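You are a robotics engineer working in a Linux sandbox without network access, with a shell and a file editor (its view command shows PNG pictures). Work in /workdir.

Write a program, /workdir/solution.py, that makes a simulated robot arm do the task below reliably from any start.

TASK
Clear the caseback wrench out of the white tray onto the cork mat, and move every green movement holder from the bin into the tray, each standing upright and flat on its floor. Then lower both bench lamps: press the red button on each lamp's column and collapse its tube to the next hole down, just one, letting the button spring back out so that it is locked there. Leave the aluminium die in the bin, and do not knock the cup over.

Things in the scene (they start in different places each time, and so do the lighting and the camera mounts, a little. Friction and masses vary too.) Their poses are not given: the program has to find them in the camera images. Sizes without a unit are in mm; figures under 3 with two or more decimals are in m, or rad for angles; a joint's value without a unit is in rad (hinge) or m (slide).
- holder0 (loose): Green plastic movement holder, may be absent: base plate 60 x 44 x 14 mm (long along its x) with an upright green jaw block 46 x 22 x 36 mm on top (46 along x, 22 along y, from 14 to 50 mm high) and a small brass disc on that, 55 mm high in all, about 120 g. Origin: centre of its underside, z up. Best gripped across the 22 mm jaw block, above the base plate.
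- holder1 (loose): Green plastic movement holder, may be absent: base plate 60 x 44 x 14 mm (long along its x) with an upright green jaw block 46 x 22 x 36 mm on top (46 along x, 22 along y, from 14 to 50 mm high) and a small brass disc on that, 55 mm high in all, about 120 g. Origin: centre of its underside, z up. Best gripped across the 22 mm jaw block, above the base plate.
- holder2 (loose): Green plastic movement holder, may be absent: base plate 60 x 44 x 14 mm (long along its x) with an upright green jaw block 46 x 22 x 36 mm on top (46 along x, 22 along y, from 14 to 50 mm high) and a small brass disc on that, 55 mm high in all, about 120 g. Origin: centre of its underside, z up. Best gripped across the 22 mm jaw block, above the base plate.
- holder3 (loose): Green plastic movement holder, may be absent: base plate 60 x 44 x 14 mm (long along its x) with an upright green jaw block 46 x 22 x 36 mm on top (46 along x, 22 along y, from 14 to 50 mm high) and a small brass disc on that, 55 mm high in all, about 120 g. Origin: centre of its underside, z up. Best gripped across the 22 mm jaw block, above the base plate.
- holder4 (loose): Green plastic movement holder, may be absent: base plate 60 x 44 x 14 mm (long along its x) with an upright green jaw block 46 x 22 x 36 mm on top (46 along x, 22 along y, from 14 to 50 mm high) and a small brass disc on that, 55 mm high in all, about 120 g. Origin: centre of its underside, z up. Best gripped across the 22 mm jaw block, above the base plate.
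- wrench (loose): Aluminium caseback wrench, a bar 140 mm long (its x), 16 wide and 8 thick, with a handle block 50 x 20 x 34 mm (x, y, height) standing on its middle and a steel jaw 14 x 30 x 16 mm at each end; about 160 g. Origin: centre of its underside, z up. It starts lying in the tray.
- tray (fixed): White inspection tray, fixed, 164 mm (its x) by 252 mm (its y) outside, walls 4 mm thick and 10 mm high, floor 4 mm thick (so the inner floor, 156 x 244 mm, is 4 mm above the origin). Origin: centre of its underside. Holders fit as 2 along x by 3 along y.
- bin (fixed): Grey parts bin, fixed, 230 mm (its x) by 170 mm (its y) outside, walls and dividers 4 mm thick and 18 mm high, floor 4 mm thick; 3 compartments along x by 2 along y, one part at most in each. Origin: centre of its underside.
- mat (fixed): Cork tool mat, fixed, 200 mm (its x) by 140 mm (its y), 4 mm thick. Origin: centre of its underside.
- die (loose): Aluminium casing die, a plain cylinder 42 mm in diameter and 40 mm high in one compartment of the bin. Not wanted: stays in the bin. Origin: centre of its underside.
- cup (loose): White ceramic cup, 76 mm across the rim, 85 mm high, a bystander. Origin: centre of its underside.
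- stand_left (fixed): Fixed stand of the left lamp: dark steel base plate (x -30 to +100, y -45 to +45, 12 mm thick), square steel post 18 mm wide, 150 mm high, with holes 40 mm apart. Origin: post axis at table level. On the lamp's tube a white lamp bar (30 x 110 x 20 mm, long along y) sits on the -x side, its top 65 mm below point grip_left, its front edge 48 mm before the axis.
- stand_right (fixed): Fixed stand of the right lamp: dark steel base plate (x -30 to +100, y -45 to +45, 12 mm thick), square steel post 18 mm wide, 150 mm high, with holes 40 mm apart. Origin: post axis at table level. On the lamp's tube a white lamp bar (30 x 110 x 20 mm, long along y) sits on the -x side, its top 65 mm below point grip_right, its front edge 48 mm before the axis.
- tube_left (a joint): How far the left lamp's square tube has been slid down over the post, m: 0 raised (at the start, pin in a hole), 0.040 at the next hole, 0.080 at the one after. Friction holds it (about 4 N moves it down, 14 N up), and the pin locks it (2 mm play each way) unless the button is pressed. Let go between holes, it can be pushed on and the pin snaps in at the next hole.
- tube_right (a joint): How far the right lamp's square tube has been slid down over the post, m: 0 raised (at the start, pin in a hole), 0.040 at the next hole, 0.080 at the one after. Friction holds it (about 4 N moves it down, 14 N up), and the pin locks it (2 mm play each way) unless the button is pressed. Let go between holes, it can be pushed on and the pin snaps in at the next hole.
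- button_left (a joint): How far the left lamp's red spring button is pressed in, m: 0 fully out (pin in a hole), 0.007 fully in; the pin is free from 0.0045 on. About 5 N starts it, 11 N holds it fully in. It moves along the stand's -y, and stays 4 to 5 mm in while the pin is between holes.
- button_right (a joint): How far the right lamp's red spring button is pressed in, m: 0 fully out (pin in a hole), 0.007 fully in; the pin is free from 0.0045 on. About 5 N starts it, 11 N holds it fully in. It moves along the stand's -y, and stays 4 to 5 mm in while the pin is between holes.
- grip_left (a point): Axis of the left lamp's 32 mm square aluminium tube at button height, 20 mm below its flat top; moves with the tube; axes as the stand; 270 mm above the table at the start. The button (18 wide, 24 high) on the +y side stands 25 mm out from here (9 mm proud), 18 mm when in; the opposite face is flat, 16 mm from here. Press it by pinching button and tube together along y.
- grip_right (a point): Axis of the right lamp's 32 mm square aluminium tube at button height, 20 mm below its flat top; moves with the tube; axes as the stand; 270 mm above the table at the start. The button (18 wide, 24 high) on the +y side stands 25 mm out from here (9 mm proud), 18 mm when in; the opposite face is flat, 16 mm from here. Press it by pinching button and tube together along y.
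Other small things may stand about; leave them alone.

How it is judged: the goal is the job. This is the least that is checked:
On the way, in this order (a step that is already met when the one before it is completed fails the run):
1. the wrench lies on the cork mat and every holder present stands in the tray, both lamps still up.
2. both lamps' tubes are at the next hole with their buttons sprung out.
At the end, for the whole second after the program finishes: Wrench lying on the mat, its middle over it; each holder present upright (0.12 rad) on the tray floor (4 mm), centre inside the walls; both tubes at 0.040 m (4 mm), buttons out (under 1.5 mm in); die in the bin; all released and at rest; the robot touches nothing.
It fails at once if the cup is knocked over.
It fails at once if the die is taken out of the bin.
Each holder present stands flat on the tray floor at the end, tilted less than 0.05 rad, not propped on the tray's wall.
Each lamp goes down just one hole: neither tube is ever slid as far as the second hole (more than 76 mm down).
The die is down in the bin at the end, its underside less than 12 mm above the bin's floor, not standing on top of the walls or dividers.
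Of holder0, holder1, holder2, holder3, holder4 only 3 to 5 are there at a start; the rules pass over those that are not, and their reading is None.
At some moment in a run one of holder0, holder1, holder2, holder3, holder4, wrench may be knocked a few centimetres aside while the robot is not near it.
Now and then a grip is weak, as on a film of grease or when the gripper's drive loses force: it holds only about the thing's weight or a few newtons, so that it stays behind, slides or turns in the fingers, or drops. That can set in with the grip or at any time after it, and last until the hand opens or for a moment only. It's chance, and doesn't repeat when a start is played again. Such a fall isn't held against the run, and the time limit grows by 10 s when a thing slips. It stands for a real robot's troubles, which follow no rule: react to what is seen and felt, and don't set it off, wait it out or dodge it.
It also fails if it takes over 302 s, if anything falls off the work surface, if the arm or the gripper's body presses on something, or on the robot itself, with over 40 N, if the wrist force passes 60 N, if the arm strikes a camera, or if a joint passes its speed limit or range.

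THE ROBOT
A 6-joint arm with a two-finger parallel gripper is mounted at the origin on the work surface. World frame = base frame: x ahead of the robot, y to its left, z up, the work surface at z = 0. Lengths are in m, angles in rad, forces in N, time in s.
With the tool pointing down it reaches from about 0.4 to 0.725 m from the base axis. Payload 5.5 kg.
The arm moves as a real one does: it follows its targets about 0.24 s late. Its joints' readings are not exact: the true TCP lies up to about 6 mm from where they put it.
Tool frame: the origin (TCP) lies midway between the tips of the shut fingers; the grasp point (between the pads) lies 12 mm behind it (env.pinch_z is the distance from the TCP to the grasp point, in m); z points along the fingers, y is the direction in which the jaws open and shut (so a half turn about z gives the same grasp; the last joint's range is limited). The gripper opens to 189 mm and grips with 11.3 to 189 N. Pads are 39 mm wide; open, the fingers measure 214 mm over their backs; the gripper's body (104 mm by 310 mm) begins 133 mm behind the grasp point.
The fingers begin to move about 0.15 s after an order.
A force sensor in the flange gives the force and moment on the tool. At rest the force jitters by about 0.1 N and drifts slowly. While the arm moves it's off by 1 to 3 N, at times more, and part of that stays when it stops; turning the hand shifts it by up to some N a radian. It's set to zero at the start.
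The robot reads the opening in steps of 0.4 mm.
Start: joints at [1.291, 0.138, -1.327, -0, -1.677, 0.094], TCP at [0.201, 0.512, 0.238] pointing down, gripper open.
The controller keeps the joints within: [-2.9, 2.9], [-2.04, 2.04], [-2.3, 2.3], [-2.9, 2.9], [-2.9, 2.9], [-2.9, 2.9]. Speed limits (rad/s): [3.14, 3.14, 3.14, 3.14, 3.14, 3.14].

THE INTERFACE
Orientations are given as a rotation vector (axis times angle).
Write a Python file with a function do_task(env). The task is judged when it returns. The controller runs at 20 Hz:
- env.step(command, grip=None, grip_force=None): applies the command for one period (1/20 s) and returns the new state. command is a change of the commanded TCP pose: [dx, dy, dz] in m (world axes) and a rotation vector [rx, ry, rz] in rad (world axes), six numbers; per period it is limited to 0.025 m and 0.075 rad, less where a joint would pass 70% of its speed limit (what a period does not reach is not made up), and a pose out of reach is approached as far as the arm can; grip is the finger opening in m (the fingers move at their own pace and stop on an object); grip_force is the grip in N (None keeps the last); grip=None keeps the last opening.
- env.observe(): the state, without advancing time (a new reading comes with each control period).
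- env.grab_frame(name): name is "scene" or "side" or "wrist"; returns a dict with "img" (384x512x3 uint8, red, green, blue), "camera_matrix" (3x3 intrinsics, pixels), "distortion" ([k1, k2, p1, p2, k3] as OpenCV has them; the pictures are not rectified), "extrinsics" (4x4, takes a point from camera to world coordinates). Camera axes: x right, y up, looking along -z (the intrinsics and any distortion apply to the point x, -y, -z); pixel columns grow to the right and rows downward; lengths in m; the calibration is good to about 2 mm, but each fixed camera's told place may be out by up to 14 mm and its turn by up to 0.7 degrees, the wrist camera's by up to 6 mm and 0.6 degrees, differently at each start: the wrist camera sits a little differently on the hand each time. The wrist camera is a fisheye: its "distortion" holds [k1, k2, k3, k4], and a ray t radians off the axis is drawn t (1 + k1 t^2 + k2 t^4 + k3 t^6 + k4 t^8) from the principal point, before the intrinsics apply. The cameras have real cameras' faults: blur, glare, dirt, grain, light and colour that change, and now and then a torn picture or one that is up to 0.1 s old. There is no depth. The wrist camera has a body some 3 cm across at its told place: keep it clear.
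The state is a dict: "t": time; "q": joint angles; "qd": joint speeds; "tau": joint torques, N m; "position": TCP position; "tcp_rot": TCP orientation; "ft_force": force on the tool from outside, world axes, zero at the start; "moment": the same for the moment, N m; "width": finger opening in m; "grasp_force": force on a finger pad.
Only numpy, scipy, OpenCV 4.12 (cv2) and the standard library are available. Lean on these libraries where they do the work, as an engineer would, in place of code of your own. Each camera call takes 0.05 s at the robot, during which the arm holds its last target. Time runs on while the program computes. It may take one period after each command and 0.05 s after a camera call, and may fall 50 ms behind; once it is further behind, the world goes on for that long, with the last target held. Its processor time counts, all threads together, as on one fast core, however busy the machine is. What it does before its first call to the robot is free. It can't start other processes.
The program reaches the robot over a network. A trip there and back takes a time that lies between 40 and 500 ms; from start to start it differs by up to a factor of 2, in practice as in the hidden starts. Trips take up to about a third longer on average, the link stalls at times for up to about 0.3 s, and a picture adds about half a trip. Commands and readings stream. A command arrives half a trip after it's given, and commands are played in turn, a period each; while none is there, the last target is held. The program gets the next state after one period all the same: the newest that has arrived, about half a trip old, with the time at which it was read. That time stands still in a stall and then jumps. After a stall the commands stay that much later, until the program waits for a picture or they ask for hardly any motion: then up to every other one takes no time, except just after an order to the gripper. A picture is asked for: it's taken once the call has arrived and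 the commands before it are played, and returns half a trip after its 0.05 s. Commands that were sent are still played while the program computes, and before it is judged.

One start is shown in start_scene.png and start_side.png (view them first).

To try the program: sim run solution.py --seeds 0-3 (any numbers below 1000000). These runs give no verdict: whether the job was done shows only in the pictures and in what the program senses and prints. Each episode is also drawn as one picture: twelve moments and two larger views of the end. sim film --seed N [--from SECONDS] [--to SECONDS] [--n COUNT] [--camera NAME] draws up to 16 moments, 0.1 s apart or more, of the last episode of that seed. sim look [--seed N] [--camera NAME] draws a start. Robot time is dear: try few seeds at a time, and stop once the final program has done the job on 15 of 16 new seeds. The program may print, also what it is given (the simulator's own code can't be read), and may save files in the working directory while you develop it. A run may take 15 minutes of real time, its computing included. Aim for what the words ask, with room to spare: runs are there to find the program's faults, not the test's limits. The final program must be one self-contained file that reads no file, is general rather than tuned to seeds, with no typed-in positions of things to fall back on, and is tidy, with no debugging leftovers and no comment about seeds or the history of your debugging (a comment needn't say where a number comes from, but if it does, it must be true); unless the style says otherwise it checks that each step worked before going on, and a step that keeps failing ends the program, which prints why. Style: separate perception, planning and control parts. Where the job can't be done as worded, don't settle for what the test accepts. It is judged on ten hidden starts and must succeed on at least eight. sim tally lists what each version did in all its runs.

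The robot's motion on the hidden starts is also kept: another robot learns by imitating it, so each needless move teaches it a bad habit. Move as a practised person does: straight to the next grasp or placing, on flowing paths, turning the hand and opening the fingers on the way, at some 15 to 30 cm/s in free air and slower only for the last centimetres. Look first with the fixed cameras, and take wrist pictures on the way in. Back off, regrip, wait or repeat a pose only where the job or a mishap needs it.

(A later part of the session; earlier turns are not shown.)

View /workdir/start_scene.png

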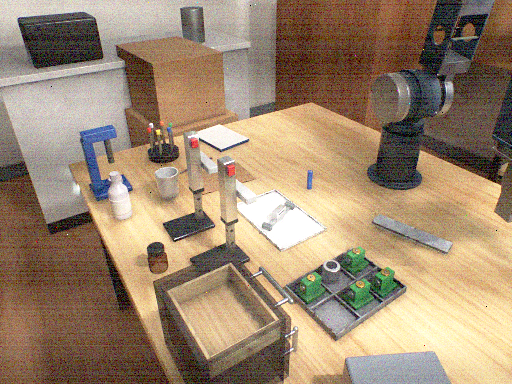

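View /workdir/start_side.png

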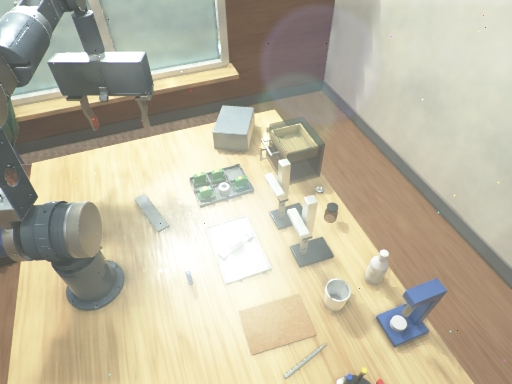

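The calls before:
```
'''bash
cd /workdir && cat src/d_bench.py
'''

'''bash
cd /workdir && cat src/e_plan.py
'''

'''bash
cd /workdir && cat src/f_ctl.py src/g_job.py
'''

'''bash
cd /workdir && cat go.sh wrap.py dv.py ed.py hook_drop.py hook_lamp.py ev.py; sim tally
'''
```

```text
class Cameras:
    """Takes pictures, and corrects the cameras' told poses by what has been measured."""

    def __init__(self, env):
        self.env = env
        self.poses = {}
        state = env.observe()
        tool = tool_pose(state)
        for _ in range(TRIES):
            shot = env.grab_frame("wrist")
            told = shot["extrinsics"] @ FLIP
            pads = find_pads(View(shot, told), tool, state["width"])
            if pads.score > 0.55:
                break
        self.told_mount = np.linalg.inv(tool) @ told
        self.mount = np.linalg.inv(pads.pose if pads.score > 0.25 else tool) @ told

    def look(self, name):
        shot = self.env.grab_frame(name)
        state = self.env.observe()
        told = shot["extrinsics"] @ FLIP
        if name == "wrist":
            tool = told @ np.linalg.inv(self.told_mount)
            pose = tool @ self.mount
        else:
            tool, pose = tool_pose(state), self.poses.get(name, told)
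        return View(shot, pose, Thing(hand_shape(state["width"], 0.002), tool))

    def look_fixed(self):
        return [self.look(name) for name in FIXED_CAMERAS]

    def adopt(self, fixed_views):
        """Use these views' registered poses for the fixed cameras from now on."""
        self.poses = {name: view.pose for name, view in zip(FIXED_CAMERAS, fixed_views)}


def facing_away(thing):
    """The same half-turn symmetric thing, with its x axis pointing away from the robot."""
    return replace(thing, pose=thing.pose @ frame(yaw=np.pi * (thing.pose[0, 0] < 0)))


class Bench:
    """Where everything is, kept up to date from the pictures."""

    def __init__(self, scene, side):
        self.first_views = [scene, side]
        self.lamps = find_lamps(scene, side)
        self.bin = facing_away(find_fixture(BIN, [side, scene], self.lamps))
        self.tray = facing_away(find_fixture(TRAY, [side, scene], [*self.lamps, self.bin]))
        self.landmarks = [*self.lamps, self.bin, self.tray]
        self.sightings = [[match_edges(turned(thing, 0.06), [view], 0.045) for thing in self.landmarks]
                          for view in self.first_views]
        for thing, *seen in zip(self.landmarks, *self.sightings):
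            if min(fit.score for fit in seen) > 0.15:
                thing.pose = frame(np.mean([fit.position for fit in seen], 0), best_of(seen).yaw)
        self._register(self.landmarks)
        self.mat = find_fixture(MAT, [side, scene], self.landmarks)
        self.wrench = self._wrench_in_tray(self.first_views)
        self.holders = []
        self.count_holders(self.first_views)
        cells = self.empty_compartments() or [self.bin.pose]
        self.die = match_edges([Thing(DIE, cell) for cell in cells], self.first_views, 0.015)

    @property
    def plausible(self):
        return (len(self.lamps) == 2 and 3 <= len(self.holders) <= 5
                and min(thing.score for thing in self.landmarks) > 0.17)

    @property
    def loose(self):
        return [self.wrench, *self.holders]

    def _register(self, trusted):
        for view, sightings in zip(self.first_views, self.sightings):
            pairs = [(seen, known) for seen, known in zip(sightings, self.landmarks)
                     if seen.score > 0.15 and known in trusted]
            if pairs:
                change = register(view, pairs) @ np.linalg.inv(view.pose)
                for moved in (view, *sightings):
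                    moved.pose = change @ moved.pose

    def anchor(self, view):
        """Tie the whole map, and the fixed cameras, to a first wrist view; True if that worked."""
        fits = {thing: match_edges(turned(thing, 0.06), [view], 0.03) for thing in self.landmarks}
        trusted = [thing for thing, fit in fits.items() if fit.score > 0.25]
        if self.tray not in trusted or len(trusted) < 2:
            return False
        side = self.first_views[1]
        rest = [thing for thing in (*self.landmarks, self.mat, self.die, *self.loose)
                if thing not in trusted]
        pixels = [side.project(thing.position) for thing in rest]
        for thing in trusted:
            thing.pose = fits[thing].pose
        self._register(trusted)
        for thing, pixel in zip(rest, pixels):
            thing.pose = frame(side.at_height(pixel, thing.position[2])[0], thing.yaw)
        self._confirm_mat(view)
        return True

    def refine(self, fixture, view, reach=0.012):
        """Update a fixed thing from a close wrist view; True if it was seen well."""
        others = [thing for thing in (*self.lamps, *self.loose) if thing is not fixture]
        fit = match_edges(turned(fixture, 0.04, 0.04), [view], reach, others)
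        if fit.score > 0.17:
            fixture.pose = fit.pose
        return fit.score > 0.17

    def refine_destination(self, thing, view):
        """Update the tray or the mat, whichever a thing is being taken to."""
        if thing.shape is HOLDER:
            self.refine(self.tray, view, 0.006)
        else:
            self.refine(self.mat, view, 0.024)
            self.mat.score = min(self.mat.score, fixture_score(self.mat, view, [thing]))
            self._confirm_mat(view)

    def _confirm_mat(self, view):
        """If the mat is in doubt, look for it afresh in a wrist view."""
        if self.mat.score < 0.25:
            self.mat = best_of([self.mat, find_fixture(MAT, [view], self.landmarks)])

    def bare_spots(self):
        """The three plainest patches of bench top on the robot's side of the tray."""
        side = self.first_views[1]
        spots = to_world(self.tray.pose, list(product((-0.14, -0.09), span(0.24, 0.06), [0])))
        spots = [spot for spot in spots
                 if all(thing.distance(spot) > 0.055 for thing in (self.tray, self.bin, self.mat))]
        patch = np.array(list(product(span(0.048, 0.008), span(0.048, 0.008), [0])))
        colours = sample(side.colour, side.project(np.array(spots)[:, None] + patch))
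        mottle = np.ptp(colours @ TINTS[TRAY], axis=1)
        return [spots[i] for i in np.argsort(mottle)[:3]]

    def track(self, things, views):
        """Follow loose things in new pictures; returns those that have moved, and those hidden."""
        moved, hidden = [], []
        for thing in things:
            wrench = thing is self.wrench
            fit = self.sight_wrench(views) if wrench else self.sight_holder(thing, views)
            if fit is None:
                hidden.append(thing)
            elif (fit.score < (0.14 if wrench else 0.45)
                  or apart(fit.position, thing.position) > (0.018 if wrench else 0.008)):
                moved.append(thing)
            elif any(view.fisheye and apart(view.hand.position, thing.position) < 0.18
                     and view.sees(thing.points).mean() > 0.85 for view in views):
                thing.pose = fit.pose
        return moved, hidden

    def search(self, thing, views):
        """Find a loose thing again after it has moved."""
        fit = self.search_wrench(views) if thing is self.wrench else self.search_holder(thing, views)
        thing.pose, thing.score = fit.pose, fit.score

    def lamp_drop(self, lamp, views):
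        """How far a lamp's tube has come down between the first fixed views and these."""
        tube = Shape(*list(zip(LAMP_UP.low, LAMP_UP.high))[2:])
        drops = np.arange(-0.006, 2.1 * HOLE_PITCH, 0.001)
        shifts = np.array(list(product(span(0.004, 0.001), repeat=2)))
        scores = np.zeros(len(drops))
        for before, now in zip(self.first_views, views):
            shift = shifts[Outline(Thing(tube, lamp.pose), before).scores(lamp.pose, shifts).argmax()]
            start = nudged(lamp.pose, (*shift, 0))
            outline = Outline(Thing(tube, raised(start, -HOLE_PITCH)), now)
            scores += [outline.score(raised(start, -drop)) for drop in drops]
        return float(drops[scores.argmax()])

    def floor_height(self, point):
        return FLOOR * any(thing.room(point) > 0 for thing in (self.tray, self.bin, self.mat))

    # Holders

    def empty_compartments(self):
        """Poses of the bin's compartments that have no holder in them."""
        cells = [self.bin.pose @ frame((x, y, FLOOR))
                 for x, y in product((-0.0753, 0, 0.0753), (-0.0415, 0.0415))]
        return [cell for cell in cells
                if all(apart(holder.middle, cell[:3, 3]) > 0.045 for holder in self.holders)]

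    def _silhouettes(self, centre, views, skip=None):
        holders = [holder for holder in self.holders if holder is not skip]
        # The bin's walls, or shadow, hide the foot of a holder.
        lowest = self.floor_height(centre) + (0.008 if self.bin.room(centre) > 0 else 0.004)
        return [Silhouette(view, centre, holders, self.lamps, lowest) for view in views]

    def count_holders(self, views):
        """Add a holder for each compartment whose jaw block's place looks green."""
        probes = list(product((-0.017, 0, 0.017), (-0.005, 0.005), (0.024, 0.034)))
        new = []
        for cell in self.empty_compartments():
            points = to_world(cell, probes)
            votes = [sample(view.green, view.project(points)[None]).mean()
                     for view in views if view.sees(points, self.lamps).all()]
            if votes and max(votes) > 0.7 and np.mean(votes) > 0.5:
                new.append(Thing(HOLDER, cell))
        self.holders += new
        for holder in new:
            holder.pose = fit_holder(holder.pose, self._silhouettes(holder.middle, views, holder)).pose

    def sight_holder(self, holder, views):
        """The holder as these views show it near its known place, or None if it is hidden."""
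        silhouettes = [silhouette for silhouette in self._silhouettes(holder.middle, views, holder)
                       if silhouette.visible(holder.pose) > 0.5]
        return fit_holder(holder.pose, silhouettes) if silhouettes else None

    def _stray_green(self, holder, views):
        """The point where the views agree best on green that no other holder accounts for."""
        maps = []
        for view in views:
            claimed = np.zeros_like(view.green)
            for other in self.holders:
                if other is not holder:
                    paint_holder(claimed, view, other.pose)
            stray = view.green * (1 - cv2.dilate(claimed, np.ones((3, 3))))
            blur = 0.016 * view.matrix[0, 0] / np.linalg.norm(view.eye - holder.position)
            maps.append(cv2.GaussianBlur(stray, (0, 0), blur))
        best = np.r_[holder.position[:2], 0.03]
        for reach, step, rises in ((0.32, 0.008, [0]), (0.021, 0.003, span(0.015, 0.003))):
            grid = best + np.stack(np.meshgrid(span(reach, step), span(reach, step), rises), -1)
            grid = grid.reshape(len(grid), -1, 3)
            votes = sum(sample(green, view.project(grid)) for green, view in zip(maps, views))
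            best = grid.reshape(-1, 3)[np.argmax(votes - 0.5 * np.linalg.norm(grid - best, axis=-1))]
        return best

    def search_holder(self, holder, views):
        """Find a holder that has moved, whether it stands, leans or lies."""
        centre = self._stray_green(holder, views)
        silhouettes = self._silhouettes(centre, views, holder)

        def best(fits, count):
            return sorted(fits, key=lambda fit: -green_gain(fit.pose, silhouettes))[:count]

        poses = [resting(HOLDER, frame(yaw=yaw), centre, self.floor_height(centre))
                 for yaw in span(np.pi / 2, np.pi / 4)[1:]]
        standing, = best([fit_holder(pose, silhouettes, 3 * PLANAR, 15) for pose in poses], 1)
        standing = fit_holder(standing.pose, silhouettes)
        walled = min(box.distance(standing.points + 0.002 * UP).min() for box in (self.tray, self.bin)) < 0
        fits = [standing]
        if standing.score < 0.78:
            fits += [Thing(HOLDER, frame(centre, yaw, tilt) @ frame(-0.02 * UP, spin))
                     for yaw, tilt, spin in product(span(np.pi, np.pi / 6)[1:], np.arange(0.45, 2.8, 0.45),
                                                    span(np.pi / 2, np.pi / 4)[1:])]
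        for count, effort in ((20, 9), (5, 25), (2, 35)):
            fits = [fit_holder(fit.pose, silhouettes, SPATIAL, effort) for fit in best(fits, count)]
        free, = best(fits, 1)
        lead = 1.06 if walled or free.tilt > 0.6 else 1.25
        return free if green_gain(free.pose, silhouettes) > lead * green_gain(standing.pose, silhouettes) else standing

    # The wrench

    def _wrench_in_tray(self, views):
        centres = to_world(self.tray.pose, [(0, y, FLOOR) for y in (-0.066, 0, 0.066)])
        return find_wrench(views, centres, 0.036, self.lamps)

    def sight_wrench(self, views):
        """The wrench as these views show it near its known place, or None if it is hidden."""
        others = [*self.lamps, *self.holders]
        views = [view for view in views if view.sees(self.wrench.points, others).mean() > 0.7]
        return match_edges(turned(self.wrench, 0.12), views, 0.015, others) if views else None

    def search_wrench(self, views):
        """Find the wrench around its last known place, on its underside or on its side."""
        others = [*self.lamps, *self.holders]
        views = [view.without([self.tray, self.mat]) for view in views]
        last = self.wrench.middle

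        def match(attitudes, shifts, reach):
            guesses = [Thing(WRENCH, resting(WRENCH, attitude, last + (*shift, 0), self.floor_height(last)))
                       for attitude in attitudes for shift in shifts]
            return match_edges(guesses, views, reach, others)

        def on_side(yaws):
            return [frame(yaw=yaw, roll=roll) for yaw in yaws for roll in (-1.7, 1.7)]

        best = match([frame(yaw=self.wrench.yaw + turn) for turn in span(0.6, 0.1)], [(0, 0)], 0.06)
        if best.score < 0.2:
            yaws = span(np.pi / 2, np.pi / 20)[1:]
            best = match([frame(yaw=yaw) for yaw in yaws] + on_side(yaws),
                         list(product((-0.045, 0.045), repeat=2)), 0.045)
        last = best.middle
        best = best_of([best, match(on_side(best.yaw + span(0.1, 0.05)), [(0, 0)], 0.024),
                        match([frame(yaw=best.yaw)], [(0, 0)], 0.024)])
        free = polish_edges(best, views, others, SPATIAL / 2)
        return free if free.score > 1.3 * best.score else best
```

```text
# ---------------------------------------------------------------------------------------------
# Planning
# ---------------------------------------------------------------------------------------------

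# The arm's link lengths, fitted to its own joint and TCP readings.
SHOULDER_HEIGHT, SHOULDER_OFFSET, UPPER_ARM, FOREARM, TOOL_LENGTH = 0.2933, 0.0516, 0.3725, 0.4994, 0.4765
JOINT_RANGE = np.array([2.9, 2.04, 2.3, 2.9, 2.9, 2.9])

PINCH = 0.012            # from the TCP back to the grasp point
HOVER = 0.075            # height above a grasp or a placing at which the wrist picture is taken
HAND_BULK = Shape(block(0.106, 0.310, -0.280, -0.145, x=-0.013),        # body
                  block(0.070, 0.044, -0.268, -0.222, x=0.070, y=0.017),  # camera
                  block(0.100, 0.100, -0.480, -0.280), spacing=0.02)    # wrist


def to_vector(pose):
    """Hand poses as x, y, z, yaw, pitch, roll, the angles being zero when the hand points down."""
    angles = Rotation.from_matrix((pose @ FLIP)[..., :3, :3]).as_euler("ZYX")
    return np.concatenate([pose[..., :3, 3], angles], axis=-1)


def to_pose(vector):
    return frame(vector[:3], *vector[3:]) @ FLIP


def joint_angles(vectors):
    """Elbow-up inverse kinematics for rows of hand vectors."""
    tool = Rotation.from_euler("ZYX", vectors[:, 3:]) * Rotation.from_euler("y", np.pi)
    x, y, z = (vectors[:, :3] - TOOL_LENGTH * tool.apply(UP) - SHOULDER_HEIGHT * UP).T
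    radius = np.sqrt(np.maximum(x * x + y * y - SHOULDER_OFFSET ** 2, 1e-6))
    base = np.arctan2(y, x) + np.arctan2(SHOULDER_OFFSET, radius)
    cosine = (radius ** 2 + z * z - UPPER_ARM ** 2 - FOREARM ** 2) / (2 * UPPER_ARM * FOREARM)
    elbow = np.arccos(np.clip(cosine, -1, 1))
    shoulder = np.arctan2(radius, z) - np.arctan2(FOREARM * np.sin(elbow),
                                                  UPPER_ARM + FOREARM * np.cos(elbow))
    forearm = Rotation.from_euler("ZY", np.c_[base, shoulder + elbow])
    return np.c_[base, shoulder, elbow, (forearm.inv() * tool).as_euler("ZYZ")]


def reachable(vectors):
    """Which hand vectors keep the joints in range, and elbow and wrist away from straight."""
    joints = joint_angles(vectors)
    return (np.abs(joints) < JOINT_RANGE - 0.05).all(1) & (joints[:, [2, 4]] > 0.35).all(1)


def curve(points, count):
    """A smooth path from the first point to the last that rounds the corners between."""
    degree = min(2, len(points) - 1)
    knots = np.r_[[0] * degree, np.linspace(0, 1, len(points) - degree + 1), [1] * degree]
    return BSpline(knots, np.array(points), degree)(np.linspace(0, 1, count))


@dataclass(frozen=True)
class Grip:
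    """A way to hold one box of a thing: grasp point and closing axis in the thing's frame."""

    box: int
    point: tuple
    axis: int
    width: float
    opening: float
    cost: float = 0.0

    def fits(self, shape, hold):
        """Whether, with the hand at hold in the thing's frame, the pads bear well on that box alone."""
        pad = to_world(hold, PAD_GRID)
        bearing = ((pad > shape.low[self.box]) & (pad < shape.high[self.box])).all(1).mean()
        x, y, z = to_local(hold, shape.edges[0]).T
        clash = (np.abs(x) < 0.022) & (np.abs(y) > self.width / 2 + 0.001) & (z < 0.002)
        return bearing > 0.09 and not clash.any()


PAD_GRID = np.array(list(product(span(0.018, 0.003), [0], np.arange(-0.040, 0, 0.003))))
WRENCH_GRIPS = [Grip(1, (0, 0, 0.028), 1, 0.020, 0.060),
                Grip(1, (0, 0, 0.032), 0, 0.050, 0.078, 1.4),
                Grip(1, (0, 0, 0.021), 2, 0.042, 0.075)]
HOLDER_GRIPS = [Grip(1, (0, 0, 0.039), 1, 0.022, 0.058),
                Grip(1, (0, 0, 0.039), 0, 0.046, 0.070, 1.0)]
TOPPLED_GRIPS = [Grip(1, (0, 0, 0.039), 1, 0.022, 0.066),
                 Grip(1, (0, 0, 0.039), 0, 0.046, 0.082),
                 Grip(1, (0, 0, 0.0275), 2, 0.055, 0.085, 1.0),
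                 *[Grip(0, (0, side * 0.010, 0.016), 0, 0.060, 0.086, 0.3) for side in (-1, 1)],
                 *[Grip(0, (side * 0.018, 0, 0.016), 1, 0.044, 0.070, 0.3) for side in (-1, 1)],
                 *[Grip(0, (0, side * 0.0255, 0.007), 2, 0.014, 0.044, 1.0) for side in (-1, 1)]]


def toppled(thing):
    return thing.shape is HOLDER and thing.tilt > 0.7


@dataclass(eq=False)
class Transfer:
    """One thing's journey: the hand's pose at the grasp, and the thing's pose at the end."""

    grip: Grip
    grasp: np.ndarray
    in_hand: np.ndarray
    goal: np.ndarray

    @property
    def release(self):
        return self.goal @ np.linalg.inv(self.in_hand)


class Planner:
    """Chooses grasps, places and paths for the bench as it is known."""

    def __init__(self, bench):
        self.bench = bench

    def in_place(self, thing):
        """Whether a thing is where the job wants it."""
        if thing.shape is WRENCH:
            return self.bench.mat.room(thing.middle) > 0.02
        return thing.tilt < 0.03 and self.bench.tray.room(thing.corners[0]) > 0.0065

    def to_move(self):
        """What is still to be moved: the wrench, strayed holders, then those in the bin."""
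        bench = self.bench
        waiting = sorted((thing for thing in bench.loose if not self.in_place(thing)), key=lambda thing: (
            thing.shape is HOLDER, bench.bin.room(thing.middle) > 0,
            min(apart(thing.position, lamp.position) for lamp in bench.lamps)))
        if waiting and waiting[0].shape is HOLDER and not any(self._free_places(waiting[0])):
            slots = [place for place, cost in self._places() if cost < 0.5]
            waiting.insert(0, max(filter(self.in_place, bench.holders),
                                  key=lambda holder: min(apart(holder.position, slot) for slot in slots)))
        return waiting

    def _places(self):
        """Places in the tray with their costs: the slots, farthest from the bin first, then the rest."""
        rows = (0.0,) if len(self.bench.holders) <= 3 else (-0.036, 0.036)
        places = [((x, y, 0), x + 2 * y) for x, y in product(rows, span(0.076, 0.076))]
        places += [((x, y, 0), 0.7) for x, y in product((-0.036, 0.036), span(0.084, 0.028))]
        return [(to_world(self.bench.tray.pose, place), cost) for place, cost in places]

    def _free_places(self, holder):
        return ((place, cost) for place, cost in self._places()
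                if self._load_room(holder, frame(place + FLOOR * UP, self.bench.tray.yaw)) > 0.005)

    def _obstacles(self, skip):
        bench = self.bench
        return [thing for thing in (*bench.landmarks, *bench.loose, bench.die) if thing is not skip]

    def spare_room(self, pose, opening, skip=None):
        """The hand's least clearance beyond the margin wanted for each part of it."""
        fingers, bulk = Thing(hand_shape(opening), pose), Thing(HAND_BULK, pose)
        points = np.vstack([thing.points for thing in self._obstacles(skip)])
        room = [fingers.corners[..., 2].min() - self.bench.floor_height(pose[:3, 3]) - 0.008]
        for part, margin in ((fingers, 0.005), (bulk, 0.022)):
            low, high = part.shape.low.min(0) - 0.03, part.shape.high.max(0) + 0.03
            local = to_local(pose, points)
            near = ((local > low) & (local < high)).all(1)
            room.append(part.distance(points[near]).min(initial=0.03) - margin)
        return min(room)

    def _load_room(self, thing, pose):
        """Clearance between a thing at a pose and the lamps and the other loose things."""
        load = Thing(thing.shape, pose)
        near = [other for other in self._obstacles(thing) if other.shape not in (TRAY, BIN)
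                and apart(other.position, load.position) < (0.11 if other.shape is thing.shape else 0.16)]
        return min((other.distance(load.points).min() for other in near), default=1.0)

    def _over_known_ground(self, poses):
        """Which hand poses keep the body high wherever unmapped things, such as the cup, may stand."""
        bench = self.bench
        x, y, z = (poses[:, :3, :3] @ HAND_BULK.corners.reshape(-1, 3).T + poses[:, :3, 3:]).transpose(1, 0, 2)
        lamps = np.mean([lamp.position[0] for lamp in bench.lamps])
        across = [thing.position[1] for thing in (bench.mat, bench.tray, bench.bin)]
        mapped = (x < lamps - 0.05) & (y > min(across) - 0.1) & (y < max(across) + 0.15)
        return (z > np.select([mapped, x < lamps + 0.045], [0.075, 0.13], 0.22)).all(1)

    def _usable(self, poses):
        """Which hand poses are high enough, and can be reached from a hover above them."""
        usable = self._over_known_ground(poses) & (poses[:, 2, 2] < -0.45)
        if usable.any():
            vectors = to_vector(poses[usable])
            usable[usable] = (reachable(vectors) & reachable(vectors + (0, 0, HOVER, 0, 0, 0))
                              & (np.abs(vectors[:, 3]) < 2.4))
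        return usable

    @staticmethod
    def _grasps(thing):
        """Ways to take a thing: grip, hand pose in the world and in the thing's frame, and a cost."""
        if toppled(thing):
            grips, leans, lean_cost = TOPPLED_GRIPS, [-0.08, 0.08, *span(0.9, 0.15)], 0.5
        else:
            grips = WRENCH_GRIPS if thing.shape is WRENCH else HOLDER_GRIPS
            leans, lean_cost = span(0.48, 0.08), 2.5
        into_thing = np.linalg.inv(thing.pose)
        for grip, sign in product(grips, (1, -1)):
            closing = sign * thing.pose[:3, grip.axis]
            if abs(closing[2]) > 0.55:
                continue
            ahead, roll = np.cross(UP, closing) / np.hypot(*closing[:2]), np.arcsin(closing[2])
            square = np.eye(4)
            square[:3] = np.c_[ahead, closing, np.cross(ahead, closing), to_world(thing.pose, grip.point)]
            if abs(heading(square)) > 2.4:
                continue
            for lean, rise in product(leans, (0, 0.004, 0.008, 0.012)):
                pose = nudged(square, rise * UP, lean * closing)
                pose[:3, 3] += PINCH * pose[:3, 2]
                hold = into_thing @ pose
                if grip.fits(thing.shape, hold):
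                    cost = grip.cost + lean_cost * abs(lean) + 150 * rise
                    yield grip, pose, hold, cost
                    if 0.1 < abs(roll) < 0.4 and rise:
                        # A level hand will do as well: the pads square the thing up as it lifts.
                        yield grip, nudged(pose, turn=roll * ahead), hold, cost + 1

    def _goals(self, thing):
        """Poses in which the thing may be let go, each with a cost."""
        bench = self.bench
        if thing.shape is WRENCH:
            roll = 0 if thing.tilt < 0.8 else np.copysign(1.65, thing.pose[2, 1])
            for turn in span(np.pi, np.pi / 12)[1:]:
                attitude = frame(yaw=bench.mat.yaw + turn, roll=roll)
                if abs(wrap(turn, np.pi)) < 0.6:
                    yield resting(WRENCH, attitude, bench.mat.position, FLOOR), abs(wrap(turn, np.pi))
            return
        if toppled(thing):
            yield from self._righting_goals(thing)
            return
        places = [(place + FLOOR * UP, cost) for place, cost in islice(self._free_places(thing), 6)]
        for turn in span(np.pi, np.pi / 2)[1:]:
            attitude = frame(yaw=bench.tray.yaw + turn)
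            for place, cost in places:
                yield nudged(attitude, place), cost + abs(wrap(turn, np.pi)) / 2

    def _righting_goals(self, holder):
        """Upright on the bare bench, away from walls, or failing that lying where the hand can swing."""
        spots = self.bench.bare_spots()
        up = holder.pose[2, :3]
        axis = np.cross(np.sign(up) * np.eye(3)[np.abs(up[:2]).argmax()], UP)
        # A holder let go with a moderate lean, or a little above the floor, settles on its base.
        for turn, lean, gap in product(span(np.pi, np.pi / 6)[1:], (0, 0.25, 0.5), (0, 0.007)):
            attitude = frame(yaw=self.bench.tray.yaw + turn) @ nudged(np.eye(4), turn=lean * axis)
            pose = resting(HOLDER, attitude, np.zeros(3), gap)
            for spot in spots:
                yield nudged(pose, spot), apart(spot, holder.position) + 3 * lean + 150 * gap
        lying = nudged(np.eye(4), turn=1.85 * axis)
        for spot, side in product(spots, (-1, 1)):
            yaw = np.arctan2(spot[1], spot[0]) + side * np.pi / 2 - np.arctan2(lying[1, 2], lying[0, 2])
            yield resting(HOLDER, frame(yaw=yaw) @ lying, spot, 0.001), 7.0

    def _choose(self, thing, grasps, held=False):
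        """The cheapest pairing of grasp and goal that leaves room, easing the margins if need be."""
        goals = list(self._goals(thing))
        if not grasps or not goals:
            return None
        grips, poses, holds, grasp_costs = zip(*grasps)
        goals, goal_costs = zip(*goals)
        releases = np.array(goals) @ np.array(holds)[:, None]
        yaws = np.arctan2(releases[..., 1, 0], releases[..., 0, 0])
        turning = np.abs(yaws - [[heading(pose)] for pose in poses]) + np.abs(yaws)
        costs = np.add.outer(grasp_costs, goal_costs) + 0.4 * turning + 2 * (1 + releases[..., 2, 2])
        usable = (held | self._usable(np.array(poses)))[:, None] & (np.abs(yaws) < 2.4)
        usable[usable] = self._usable(releases[usable])
        pairs = np.argwhere(usable)[np.argsort(costs[usable])].tolist()

        @cache
        def goal_is_free(j):
            return self._load_room(thing, goals[j]) > 0.004

        @cache
        def grasp_room(i):
            return 1.0 if held else self.spare_room(poses[i], grips[i].opening, thing)

        @cache
        def release_room(i, j):
            return self.spare_room(releases[i, j], grips[i].width + RELEASE_GAP, thing)

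        for least, (i, j) in product((0, -0.004), pairs):
            if grasp_room(i) > least and goal_is_free(j) and release_room(i, j) > least:
                return Transfer(grips[i], poses[i], np.linalg.inv(holds[i]), goals[j])
        return None

    def transfer(self, thing, hand):
        """How to take a thing to its place, starting from the hand's pose; None if there is no way."""
        def turning(pose):
            return 0.4 * abs(heading(pose) - heading(hand)) + 0.3 * abs(heading(pose))

        return self._choose(thing, [(grip, pose, hold, cost + turning(pose))
                                    for grip, pose, hold, cost in self._grasps(thing)])

    def placing(self, thing, plan):
        """The plan for a thing already in the hand, with its goal chosen afresh; None if no room."""
        return self._choose(thing, [(plan.grip, plan.release, np.linalg.inv(plan.in_hand), 0.0)], held=True)

    def route(self, start, end, opening, height=0.15, load=None):
        """Corner points of an arc from one hand pose to another, bent around the lamps if need be."""
        first, last = to_vector(start), to_vector(end)
        in_hand = load and np.linalg.inv(start) @ load.pose

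        def room(vector):
            pose = to_pose(vector)
            spare = self.spare_room(pose, opening, load)
            return min(spare, self._load_room(load, pose @ in_hand) - 0.012) if load else spare

        wanted = min(room(first), room(last), 0.001) - 0.003
        tried = []
        for inward, extra in ((0, 0), (0.03, 0), (0, 0.05), (0.06, 0.03), (0.1, 0.03), (0.03, 0.12)):
            up, over = first.copy(), last.copy()
            up[2], over[2] = max(first[2], height + extra), max(last[2], height + extra)
            points = [first, up, over, last]
            if inward:
                for share in (0.25, 0.75):
                    via = up + share * (over - up)
                    via[:2] *= 1 - inward / np.hypot(*via[:2])
                    points.insert(-2, via)
            path = curve(points, 16)
            tried.append((min(map(room, path[1:-1])) if reachable(path[1:]).all() else -1, points))
            if tried[-1][0] > wanted:
                break
        spare, points = max(tried, key=lambda attempt: attempt[0])
        if spare < wanted - 0.012:
            raise JobFailed("no clear path for the hand")
        return [to_pose(point) for point in points[1:]]

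    def lookout(self):
        """A pose in front of the first lamp from which the fingers hide none of the tray."""
        lamp, tray = self.bench.lamps[0], self.bench.tray
        return to_pose([tray.position[0] - 0.045, lamp.position[1], 0.25, tray.yaw, 0, 0])

    def viewpoint(self, thing, attempt):
        """A pose for a fresh look at a thing, from alternate sides."""
        x, y, _ = thing.position
        return to_pose([np.clip(x - 0.05, 0.38, self.bench.tray.position[0]), y + 0.06 * (-1) ** attempt,
                        0.17, 0, 0, 0])

    @staticmethod
    def lamp_pose(lamp, height, back=0.0, lean=0.2):
        """The hand astride a lamp's column, leaning out so that the elbow stays bent."""
        return lamp.pose @ frame((-back, 0.0005, height), pitch=-lean) @ FLIP @ frame(0.016 * UP)


def timed(points, speed, end_speed):
    """Hand vectors, one per period, along the curve: gentle in the bends and slow at the end."""
    path = curve(points, 200)
    joints = np.unwrap(joint_angles(path), axis=0)
    steps = np.diff(path, axis=0)
    lengths = np.max([np.linalg.norm(steps[:, :3], axis=1), 0.25 * np.linalg.norm(steps[:, 3:], axis=1),
                      0.18 * np.abs(np.diff(joints, axis=0)).max(1)], axis=0) + 1e-9
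    along = np.r_[0, np.cumsum(lengths)]
    bend = np.linalg.norm(np.diff(steps[:, :3] / lengths[:, None], axis=0), axis=1) / (lengths[1:] + 1e-4)
    limit = np.r_[0, np.clip(np.sqrt(1.5 / (bend + 1e-6)), 0.05, None), 0]
    limit = np.minimum(limit, np.minimum(speed, end_speed + 5 * (along[-1] - along))) ** 2
    gained = 2 * ACCELERATION * along
    limit = np.minimum.accumulate(limit - gained) + gained
    limit = np.minimum.accumulate((limit + gained)[::-1])[::-1] - gained
    speeds = np.sqrt(np.maximum(limit, 0))
    times = np.r_[0, np.cumsum(2 * lengths / (speeds[1:] + speeds[:-1] + 1e-9))]
    ticks = np.linspace(0, times[-1], int(times[-1] / PERIOD) + 2)[1:]
    return np.transpose([np.interp(ticks, times, column) for column in path.T])
```

```text
# ---------------------------------------------------------------------------------------------
# Control
# ---------------------------------------------------------------------------------------------

class Arm:
    """Streams commands to the robot, and keeps track of the pose it has been told to reach."""

    def __init__(self, env):
        self.env = env
        self.target = tool_pose(self.state)
        self.opening, self.squeeze = self.state["width"], CARRY_FORCE
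        self.order = {}
        self.forces = deque([np.zeros(3)], maxlen=3)

    @property
    def state(self):
        return self.env.observe()

    @property
    def force(self):
        return np.mean(self.forces, axis=0)

    def set_fingers(self, opening, squeeze=None):
        """Order an opening; it goes out with the next command."""
        if opening != self.opening or squeeze not in (None, self.squeeze):
            self.opening, self.squeeze = opening, squeeze or self.squeeze
            self.order = {"grip": self.opening, "grip_force": self.squeeze}

    def step(self, pose=None):
        """Command a pose for one period, or hold the last one."""
        pose = self.target if pose is None else pose
        turn = Rotation.from_matrix(pose[:3, :3] @ self.target[:3, :3].T).as_rotvec()
        state = self.env.step(np.r_[pose[:3, 3] - self.target[:3, 3], turn], **self.order)
        self.target, self.order = pose, {}
        self.forces.append(state["ft_force"])
        return state

    def wait(self, done, limit):
        """Hold still until the state meets a condition; False if the time limit passes first."""
        return any(done(self.step()) for _ in range(round(limit / PERIOD)))

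    def lag(self, state):
        return np.linalg.norm(state["position"] - self.target[:3, 3])

    def settle(self, within=0.002):
        """Let the arm catch up with its target."""
        if self.lag(self.state) > within:
            self.wait(lambda state: self.lag(state) < within, 1.5)

    def halt(self, give=(0, 0, 0)):
        """Take back the part of the command not yet carried out, and give way by a small shift."""
        start, end = to_vector(self.target), to_vector(nudged(tool_pose(self.state), give))
        count = int(max(np.linalg.norm((end - start)[:3]) / 0.02,
                        np.linalg.norm((end - start)[3:]) / 0.05)) + 1
        for vector in np.linspace(start, end, count + 1)[1:]:
            self.step(to_pose(vector))

    def move(self, poses, speed=FREE_SPEED, end_speed=0.1, stop=None):
        """Flow through the poses to the last; False if the stop condition cut the move short."""
        for vector in timed([to_vector(pose) for pose in (self.target, *poses)], speed, end_speed):
            state = self.step(to_pose(vector))
            if stop and stop(state):
                return False
        return True

    def approach(self, poses, within, speed=0.2, limit=9.0):
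        """Move in until so close to the last pose, but stop at a touch; True if there was none."""
        rest = self.force

        def touched(state):
            return np.linalg.norm(state["ft_force"] - rest) > limit

        if self.move(poses, speed, 0.02, touched):
            self.wait(lambda state: self.lag(state) < within or touched(state), 1.5)
        if not touched(self.state):
            return True
        push = self.state["ft_force"] - rest
        self.halt(0.002 * push / np.linalg.norm(push))
        self.wait(lambda state: self.lag(state) < 0.0015 and not touched(state), 1.0)
        return False

    def grasp(self, squeeze):
        """Close the fingers; returns the width at which they stop."""
        self.set_fingers(0.0, squeeze)
        start = self.state
        history = deque([start] * 4, maxlen=4)

        def stopped(state):
            if state["t"] > history[-1]["t"] + 0.02:
                history.append(state)
            widths = [past["width"] for past in history]
            if state["grasp_force"] > 0.9 * squeeze:
                return widths[-2] - widths[-1] < 0.003
            return widths[-1] < start["width"] - 0.003 and widths[0] - widths[-1] < 0.0005

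        self.wait(stopped, 2.0)
        return self.state["width"]

    def weak(self, state):
        return state["grasp_force"] < 0.8 * self.squeeze

    def release(self, opening):
        """Open the fingers, and wait until they have let go."""
        held = self.state["width"]
        self.set_fingers(opening)
        self.wait(lambda state: state["width"] > min(held + 0.001, opening - 0.002), 1.5)

    def slide(self, drop):
        """Lower a pinched tube by a measured distance; False if it jams or the pinch fails."""
        self.step()
        start, rest = self.state["position"], self.force
        top = nudged(self.target, start - self.target[:3, 3])

        def failing(state):
            return self.weak(state) or abs(state["ft_force"][2] - rest[2]) > 30

        if not self.move([top, raised(top, -drop)], 0.05, 0.02, failing):
            self.halt()
            return False
        self.settle(0.004)
        # Friction leaves the arm a little short of its target, so lean in until it is there.
        extra = 0.0
        for _ in range(round(2.0 / PERIOD)):
            short = self.state["position"][2] - (start[2] - drop)
            if abs(short) < 0.0005 or failing(self.state):
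                break
            extra = np.clip(extra + 0.08 * short, -0.003, 0.003)
            self.step(raised(top, -drop - extra))
        return not failing(self.state)

    def button_is_out(self):
        """Ease the pinch to where only a button that has sprung out still presses on its pad."""
        self.set_fingers(0.0435)
        self.wait(lambda state: state["width"] > 0.0428, 1.5)
        return min(self.step()["grasp_force"] for _ in range(2)) > 1.2

    def press_down(self, distance):
        """Push down slowly for up to a distance; True if something solid stopped the hand."""
        return not self.approach([raised(self.target, -distance)], 0.001, speed=0.008, limit=14.0)


# ---------------------------------------------------------------------------------------------
# The job
# ---------------------------------------------------------------------------------------------

class Job:
    """Runs the steps in order, checking each."""

    def __init__(self, env):
        self.arm, self.cameras = Arm(env), Cameras(env)
        for _ in range(TRIES):
            self.bench = Bench(*self.cameras.look_fixed())
            if self.bench.plausible:
                break
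        if len(self.bench.lamps) < 2:
            raise JobFailed("the fixed cameras do not show two lamps")
        self.planner = Planner(self.bench)
        self.attempts = Counter()
        self.drops = dict.fromkeys(self.bench.lamps, 0.0)
        self.locked = set()

    def run(self):
        self.tidy(self.first_look())
        view = self.look_over_tray()
        while self.planner.to_move():
            self.tidy()
            view = self.look_over_tray()
        while len(self.locked) < len(self.bench.lamps) or self.planner.to_move():
            for lamp in self.bench.lamps:
                while lamp not in self.locked:
                    self.lower_lamp(lamp, view)
                    view = None
            self.tidy()
            self.inspect()

    def attempt(self, thing, what):
        self.attempts[thing] += 1
        if self.attempts[thing] > ATTEMPTS:
            raise JobFailed(f"{what} has failed {ATTEMPTS} times")

    # Looking

    def travel(self, pose, opening, height=0.15):
        """Take the empty hand to a pose, setting the fingers on the way, and look from there."""
        arm = self.arm
        if apart(pose[:3, 3], arm.target[:3, 3]) < 0.05:
            height = pose[2, 3]

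        def open_when_clear(_):
            if arm.target[2, 3] > 0.085:
                arm.set_fingers(opening)

        arm.move(self.planner.route(arm.target, pose, min(opening, arm.opening), height), stop=open_when_clear)
        arm.set_fingers(opening)
        return self.glance()

    def glance(self):
        self.arm.settle(0.018)
        return self.cameras.look("wrist")

    def first_look(self):
        """Go in above the wrench, high enough to clear the lamps, and anchor the map from there."""
        wrench = self.bench.wrench
        plan = self.planner.transfer(wrench, self.arm.target)
        vector = to_vector(plan.grasp) if plan else np.r_[wrench.position, 0, 0, 0]
        vector[2:4] = 0.17, np.clip(vector[3], -0.8, 0.8)
        view = self.travel(to_pose(vector), (plan.grip if plan else WRENCH_GRIPS[0]).opening, 0.21)
        for _ in range(TRIES):
            if self.bench.anchor(view):
                self.cameras.adopt(self.bench.first_views)
                return view
            view = self.cameras.look("wrist")
        raise JobFailed("the wrist camera does not show the tray where the fixed cameras do")

    def look_over_tray(self):
        """On the way to the first lamp, check the wrench, the holders and the emptied bin."""
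        bench = self.bench
        view = self.travel(self.planner.lookout(), LAMP_OPENING, 0.2)
        bench.count_holders([view])
        if hidden := self.review(bench.loose, [view]):
            self.review(hidden, self.cameras.look_fixed())
        return view

    def review(self, things, views):
        """Check things against new pictures and search for any that moved; returns the hidden ones."""
        moved, hidden = self.bench.track(things, views)
        if moved:
            self.search(moved)
        return hidden

    def search(self, things):
        views = [*self.cameras.look_fixed(), self.cameras.look("wrist")]
        for thing in things:
            self.bench.search(thing, views)

    def back_off(self):
        """Lift the open hand clear of whatever it was working on."""
        height = self.arm.target[2, 3]
        rise = (GRIP_HEIGHT + 0.04 if height > 0.2 else 0.13) - height
        if rise > 0.005:
            self.arm.move([raised(self.arm.target, rise)])
        self.arm.settle(0.01)

    def inspect(self):
        """Step back and check the lamps and all loose things with the fixed cameras."""
        self.back_off()
        views = self.cameras.look_fixed()
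        for lamp in self.bench.lamps:
            self.note_drop(lamp, self.bench.lamp_drop(lamp, views))
            if abs(self.drops[lamp] - HOLE_PITCH) > 0.012:
                self.locked.discard(lamp)
        self.review(self.bench.loose, views)

    # The wrench and the holders

    def tidy(self, view=None):
        """Move things until the wrench is on the mat and every holder stands in the tray."""
        while things := self.planner.to_move():
            if things[0].shape is WRENCH:
                things = things[:1]
            plans = ((thing, self.planner.transfer(thing, self.arm.target)) for thing in things)
            thing, plan = next((pair for pair in plans if pair[1]), (things[0], None))
            name = "the wrench" if thing.shape is WRENCH else "a holder"
            self.attempt(thing, f"moving {name}" if plan else f"finding a safe way to move {name}")
            if plan is None:
                view = self.travel(self.planner.viewpoint(thing, self.attempts[thing]), LAMP_OPENING)
                self.bench.search(thing, [*self.cameras.look_fixed(), view])
                view = None
                continue
            view = view or self.travel(raised(plan.grasp, HOVER), plan.grip.opening)
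            self.review([thing] if thing.shape is WRENCH else self.bench.holders, [view])
            view = None
            plan = thing in self.planner.to_move() and self.planner.transfer(thing, self.arm.target)
            if plan and self.pick(thing, plan):
                self.place(thing, plan)

    def descend(self, pose, opening, within, feel, load=None, in_hand=None):
        """Come down from a hover, feeling the way for the last stretch; True if nothing was touched."""
        arm = self.arm
        if load:
            load.pose = arm.target @ in_hand
        path = self.planner.route(arm.target, raised(pose, feel), opening, arm.target[2, 3] - 0.012, load)
        if feel:
            return arm.approach(path, 0.01) and arm.approach([pose], 0.003, speed=0.015, limit=6.0)
        return arm.approach(path, within)

    def pick(self, thing, plan):
        """Grasp a thing from the hover above it; True if it is in the hand."""
        arm = self.arm
        arm.set_fingers(plan.grip.opening)
        feel = 0.03 if thing.tilt > 0.03 else 0.0
        if self.descend(plan.grasp, plan.grip.opening, 0.03, feel):
            if -0.004 < arm.grasp(CARRY_FORCE) - plan.grip.width < 0.017:
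                return True
            arm.release(plan.grip.opening)
        self.back_off()
        self.search([thing])
        return False

    def place(self, thing, plan):
        """Carry a grasped thing to its place and set it down; look for it if it may have strayed."""
        arm = self.arm
        grip, put_back = plan.grip, replace(plan, goal=thing.pose)
        unsure = thing.tilt > 0.03

        def lost(state):
            nonlocal unsure
            unsure = unsure or arm.weak(state)
            return state["width"] < grip.width - 0.006

        def troubled(state):
            return lost(state) or (arm.weak(state) and apart(arm.target[:3, 3], put_back.grasp[:3, 3]) < 0.01)

        route = self.planner.route(arm.target, raised(plan.release, HOVER), grip.width, load=thing)
        smooth = arm.move(route, stop=troubled)
        if smooth:
            if not toppled(thing):
                plan = self.check_place(thing, plan) or put_back
            smooth = not lost(arm.state) and self.descend(plan.release, grip.width, 0.008, 0.025 * unsure,
                                                          thing, plan.in_hand)
        elif not lost(arm.state):
            # The grip gave way as the lift began: put the thing back before it can fall.
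            plan = put_back
            arm.halt()
            arm.approach([plan.release], 0.008)
        dropped = lost(arm.state)
        thing.pose = tool_pose(arm.state) @ plan.in_hand if dropped else plan.goal
        arm.release(grip.opening if dropped else arm.state["width"] + RELEASE_GAP)
        if dropped or thing.tilt > 0.03 or (plan is not put_back and (unsure or not smooth)):
            self.back_off()
            self.search([thing])

    def check_place(self, thing, plan):
        """Look at the destination from above it; the plan as it should now be, or None if no room."""
        bench = self.bench
        view = self.glance()
        thing.pose = view.hand.pose @ plan.in_hand
        if not self.arm.weak(self.arm.state):
            bench.refine_destination(thing, view)
            self.review([other for other in bench.holders
                         if other is not thing and apart(other.position, thing.position) < 0.2], [view])
        return self.planner.placing(thing, plan)

    # The lamps

    def note_drop(self, lamp, drop):
        self.drops[lamp], lamp.shape = drop, lamp_shape(drop)

    def lower_lamp(self, lamp, view):
        """One try at bringing a lamp's tube to the next hole and locking it there."""
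        self.attempt(lamp, "locking a lamp at its next hole")
        if view is None:
            view = self.travel(self.planner.lamp_pose(lamp, GRIP_HEIGHT + 0.055, 0.04), LAMP_OPENING, 0.32)
        for _ in range(TRIES):
            if self.bench.refine(lamp, view):
                break
            view = self.cameras.look("wrist")
        just_short = -0.002 < HOLE_PITCH - self.drops[lamp] < 0.008
        if self.push_home(lamp) if just_short else self.pinch_and_slide(lamp):
            self.note_drop(lamp, HOLE_PITCH)
            self.locked.add(lamp)
        else:
            self.inspect()

    def pinch_and_slide(self, lamp):
        """Press the button, slide the tube to the hole and let go; True if the button sprang out."""
        arm, height = self.arm, GRIP_HEIGHT - self.drops[lamp]
        back = 0.6 * apart(arm.target[:3, 3], lamp.position)
        path = [self.planner.lamp_pose(lamp, height + 0.01, back), self.planner.lamp_pose(lamp, height)]
        if not arm.approach(path, 0.006):
            return False
        locked = (0.030 < arm.grasp(PINCH_FORCE) < 0.043 and not arm.weak(arm.state)
                  and arm.slide(HOLE_PITCH - self.drops[lamp]) and arm.button_is_out())
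        arm.release(LAMP_OPENING)
        return locked

    def push_home(self, lamp):
        """Push on a tube that is just short of the hole; True if its pin snapped in and stopped it."""
        arm, top = self.arm, GRIP_HEIGHT + TUBE_TOP - self.drops[lamp]
        above = self.planner.lamp_pose(lamp, top + 0.028, -0.008)
        arm.set_fingers(0.0)
        arm.approach([raised(above, 0.03), above], 0.002)
        stopped = arm.press_down(HOLE_PITCH - self.drops[lamp] + 0.022)
        arm.move([above])
        arm.set_fingers(LAMP_OPENING)
        return stopped


def do_task(env):
    try:
        Job(env).run()
    except JobFailed as reason:
        print("Stopped:", reason)
```

```text
#!/bin/bash
# usage: go.sh seeds [extra hook file]
cd /workdir; cat src/*.py > solution.py; cat solution.py wrap.py $2 > trial.py
sim run trial.py --seeds $1 > last.txt; cat last.txt
python3 - <<'P'
import re,os
seed=None
for l in open('last.txt'):
    m=re.match(r'seed (\d+):',l)
    if m: seed=m[1]
    m=re.search(r'TAG (\d+)',l)
    if m: os.rename(f'data/tmp_{m[1]}.pkl',f'data/r{seed}.pkl')
P

# ---- dev wrapper ----
import pickle as _pk, traceback as _tb
class _Env:
    def __init__(s,e): s.e=e; s.frames=[]; s.log=[]; s.ev=[]; s.g=None
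    def observe(s): return s.e.observe()
    def step(s,c,**k):
        k=_hook(s,k); s.g=k.get('grip',s.g)
        st=s.e.step(c,**k); s.log.append((np.array(c),s.g,st)); return st
    def grab_frame(s,n):
        f=s.e.grab_frame(n); s.frames.append((n,f,s.e.observe())); return f
def _hook(s,k): return k
def _f(x):
    if isinstance(x,Thing): return f"{ {HOLDER:'H',WRENCH:'W',TRAY:'T',MAT:'M',BIN:'B',DIE:'D'}.get(x.shape,'L')}({x.position[0]*1e3:.1f},{x.position[1]*1e3:.1f},{x.position[2]*1e3:.0f} y{x.yaw:.2f} t{x.tilt:.2f}|{x.score:.2f})"
    if isinstance(x,Transfer): return f"ax{x.grip.axis} {to_vector(x.grasp).round(3).tolist()}->{to_vector(x.release).round(3).tolist()}"
    if isinstance(x,(list,tuple)): return '['+' '.join(map(_f,x))+']'
    if isinstance(x,(View,np.ndarray)): return ''
    if isinstance(x,float): return f'{x:.4f}'
    return str(x)
def _trace(c,n):
    o=getattr(c,n,None)
    if o is None: return
    def w(self,*a,**k):
        import time; t0=time.process_time(); pre=_f(a); r=o(self,*a,**k)
        _E.ev.append(f"{_E.observe()['t']:.2f} f{len(_E.frames)-1} {c.__name__}.{n} {pre} => {_f(r)} {_f(a) if n in('refine','search') else ''} cpu{time.process_time()-t0:.2f}"); return r
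    setattr(c,n,w)
for _c,_ns in ((Bench,'anchor refine sight_holder sight_wrench search lamp_drop sight_held'),(Planner,'transfer placing route'),(Arm,'grasp approach slide halt press_down button_is_out'),(Job,'pick place lower_lamp')):
    for _n in _ns.split(): _trace(_c,_n)
def do_task(env):
    global _E
    _E=_Env(env); j=Job.__new__(Job)
    try:
        j.__init__(_E); b=j.bench; _E.ev.append('start '+_f([*b.landmarks,b.mat,b.die,*b.loose])); j.run(); print('DONE')
    except JobFailed as r: print('Stopped:',r)
    except Exception: print(_tb.format_exc()[-1500:])
    finally:
        tag=int(_E.frames[1][1]['extrinsics'][0,3]*1e7); b=j.bench
        _E.ev.append('end '+_f([*b.landmarks,b.mat,*b.loose]))
        print('TAG',tag,'holders',len(b.holders),'picks',sum('Job.pick' in e for e in _E.ev),'searches',sum('Bench.search' in e for e in _E.ev),'halts',sum('Arm.halt' in e for e in _E.ev))
        _pk.dump((_E.frames,_E.log,_E.ev,dict(mount=j.cameras.mount,told=j.cameras.told_mount,poses=j.cameras.poses,things=[(_f(t)[0],t.pose) for t in [*b.landmarks,b.mat,*b.loose]])),open(f'data/tmp_{tag}.pkl','wb'))
import glob,pickle,time,os
os.environ['OPENBLAS_NUM_THREADS']='1'
exec(''.join(open(f).read() for f in sorted(glob.glob('src/*.py'))))
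np.set_printoptions(precision=4,suppress=True,linewidth=200)
def save(n,im): cv2.imwrite('pics/'+n+'.png',np.ascontiguousarray(im[...,::-1]) if im.ndim==3 else im)
def tool(s): return nudged(np.eye(4),s['position'],s['tcp_rot'])
def load(fn):
    o=pickle.load(open(fn,'rb')); o=o[0] if isinstance(o,tuple) else o
    n,f,s=[a for a in o if a[0]=='wrist'][0]; X=np.linalg.inv(tool(s))@f['extrinsics']
    V=[]
    for n,f,s in o:
        T=f['extrinsics']@np.linalg.inv(X) if n=='wrist' else tool(s)
        v=View(f,f['extrinsics']@FLIP,Thing(hand_shape(s['width'],.003),T)); v.name=n; v.s=s; V.append(v)
    return V
def draw(v,things,k=2,gain=True):
    im=v.image
    if gain: im=np.clip(im*(230/np.percentile(im,97)),0,255).astype(np.uint8)
    im=cv2.resize(im,None,fx=k,fy=k,interpolation=cv2.INTER_CUBIC)
    for t in things:
        P=to_world(t.pose,Shape(*zip(t.shape.low,t.shape.high),spacing=.004).edges[0]);P=P[v.sees(P,[t])]
        for p in v.project(P): cv2.circle(im,tuple(np.round((p+.5)*k-.5).astype(int)),0 if k<4 else 1,(255,0,255),-1)
    return im
def ps(t): return f'({t.position[0]*1e3:.0f},{t.position[1]*1e3:.0f},{t.yaw:.2f}|{t.score:.2f})'
def tile(I,n):
    I=list(I)+[I[0]*0]*(-len(I)%n); return np.vstack([np.hstack(I[i:i+n]) for i in range(0,len(I),n)])
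def run(seed):
    F,L,ev,X=pickle.load(open(f'data/r{seed}.pkl','rb')); V=[]
    for n,f,s in F:
        told=f['extrinsics']@FLIP
        if n=='wrist': T=told@np.linalg.inv(X['told']); P=T@X['mount']
        else: T=tool(s); P=X['poses'].get(n,told)
        v=View(f,P,Thing(hand_shape(s['width'],.002),T)); v.name=n; v.s=s; V.append(v)
    S=dict(H=HOLDER,W=WRENCH,T=TRAY,M=MAT,B=BIN,L=LAMP_UP)
    return V,[Thing(S[k],p) for k,p in X['things']],ev
def crop(v,im,p,k=4,w=400,h=360):
    c=(v.project(p)+.5)*k; return cv2.getRectSubPix(im,(w,h),tuple(map(float,c)))
def gm(v,k=4): return cv2.resize(np.dstack([(v.green*255).astype(np.uint8)]*3),None,fx=k,fy=k)
def rep(f,a,b):
    f='src/'+f; s=open(f).read(); assert a in s,(f,a); open(f,'w').write(s.replace(a,b,1))
def cut(f,a,z,b):
    f='src/'+f; s=open(f).read(); i=s.index(a); j=s.index(z,i) if z else len(s); open(f,'w').write(s[:i]+b+s[j:])
_rng=np.random.default_rng(); _st=dict(n=0,at=None,left=0,count=0)
def _hook(s,k):
    g=k.get('grip',s.g); st=s.e.observe()
    if _st['left']:
        _st['left']-=1
        return dict(grip=0.0) if _st['left']==0 else k
    if k.get('grip')==0 and st['position'][2]<0.1:
        _st['count']+=1; _st['n']=0; _st['at']=int(_rng.integers(18,30)) if _st['count']%2==1 and _st['count']<10 else None
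    _st['n']+=1
    if _st['at'] and _st['n']==_st['at'] and g==0:
        _st['left']=3; s.ev.append(f"{st['t']:.2f} HOOK drop"); return dict(grip=st['width']+0.006)
    return k
Planner.to_move=lambda s:[]
_short=[0.02,0.006,0.004]
_sl=Arm.slide
Arm.slide=lambda s,d:_sl(s,d-(_short.pop(0) if _short else 0))
import pickle,sys
print('\n'.join(pickle.load(open(f'data/r{sys.argv[1]}.pkl','rb'))[2]))
version 1, c0.py: 6 runs, on seeds 0-5; peak wrist force 0 N, highest fall 0 mm
version 2, c1.py: 4 runs, on seeds 5-8; peak wrist force 3 N, highest fall 0 mm
version 3, trial.py: 2 runs, on seeds 6-7; peak wrist force 28 N, highest fall 0 mm
version 4, trial.py: 4 runs, on seeds 0-3; peak wrist force 34 N, highest fall 0 mm
version 5, trial.py: 3 runs, on seeds 10-12; peak wrist force 26 N, highest fall 90 mm
version 6, c0.py: 24 runs, on seeds 100-123; peak wrist force 0 N, highest fall 0 mm
version 7, trial.py: 3 runs, on seeds 10-12; peak wrist force 62 N, highest fall 91 mm
version 8, trial.py: 1 runs, on seeds 13; peak wrist force 33 N, highest fall 0 mm
version 9, trial.py: 2 runs, on seeds 10,12; peak wrist force 53 N, highest fall 78 mm
The program as it stands hasn't run.
```

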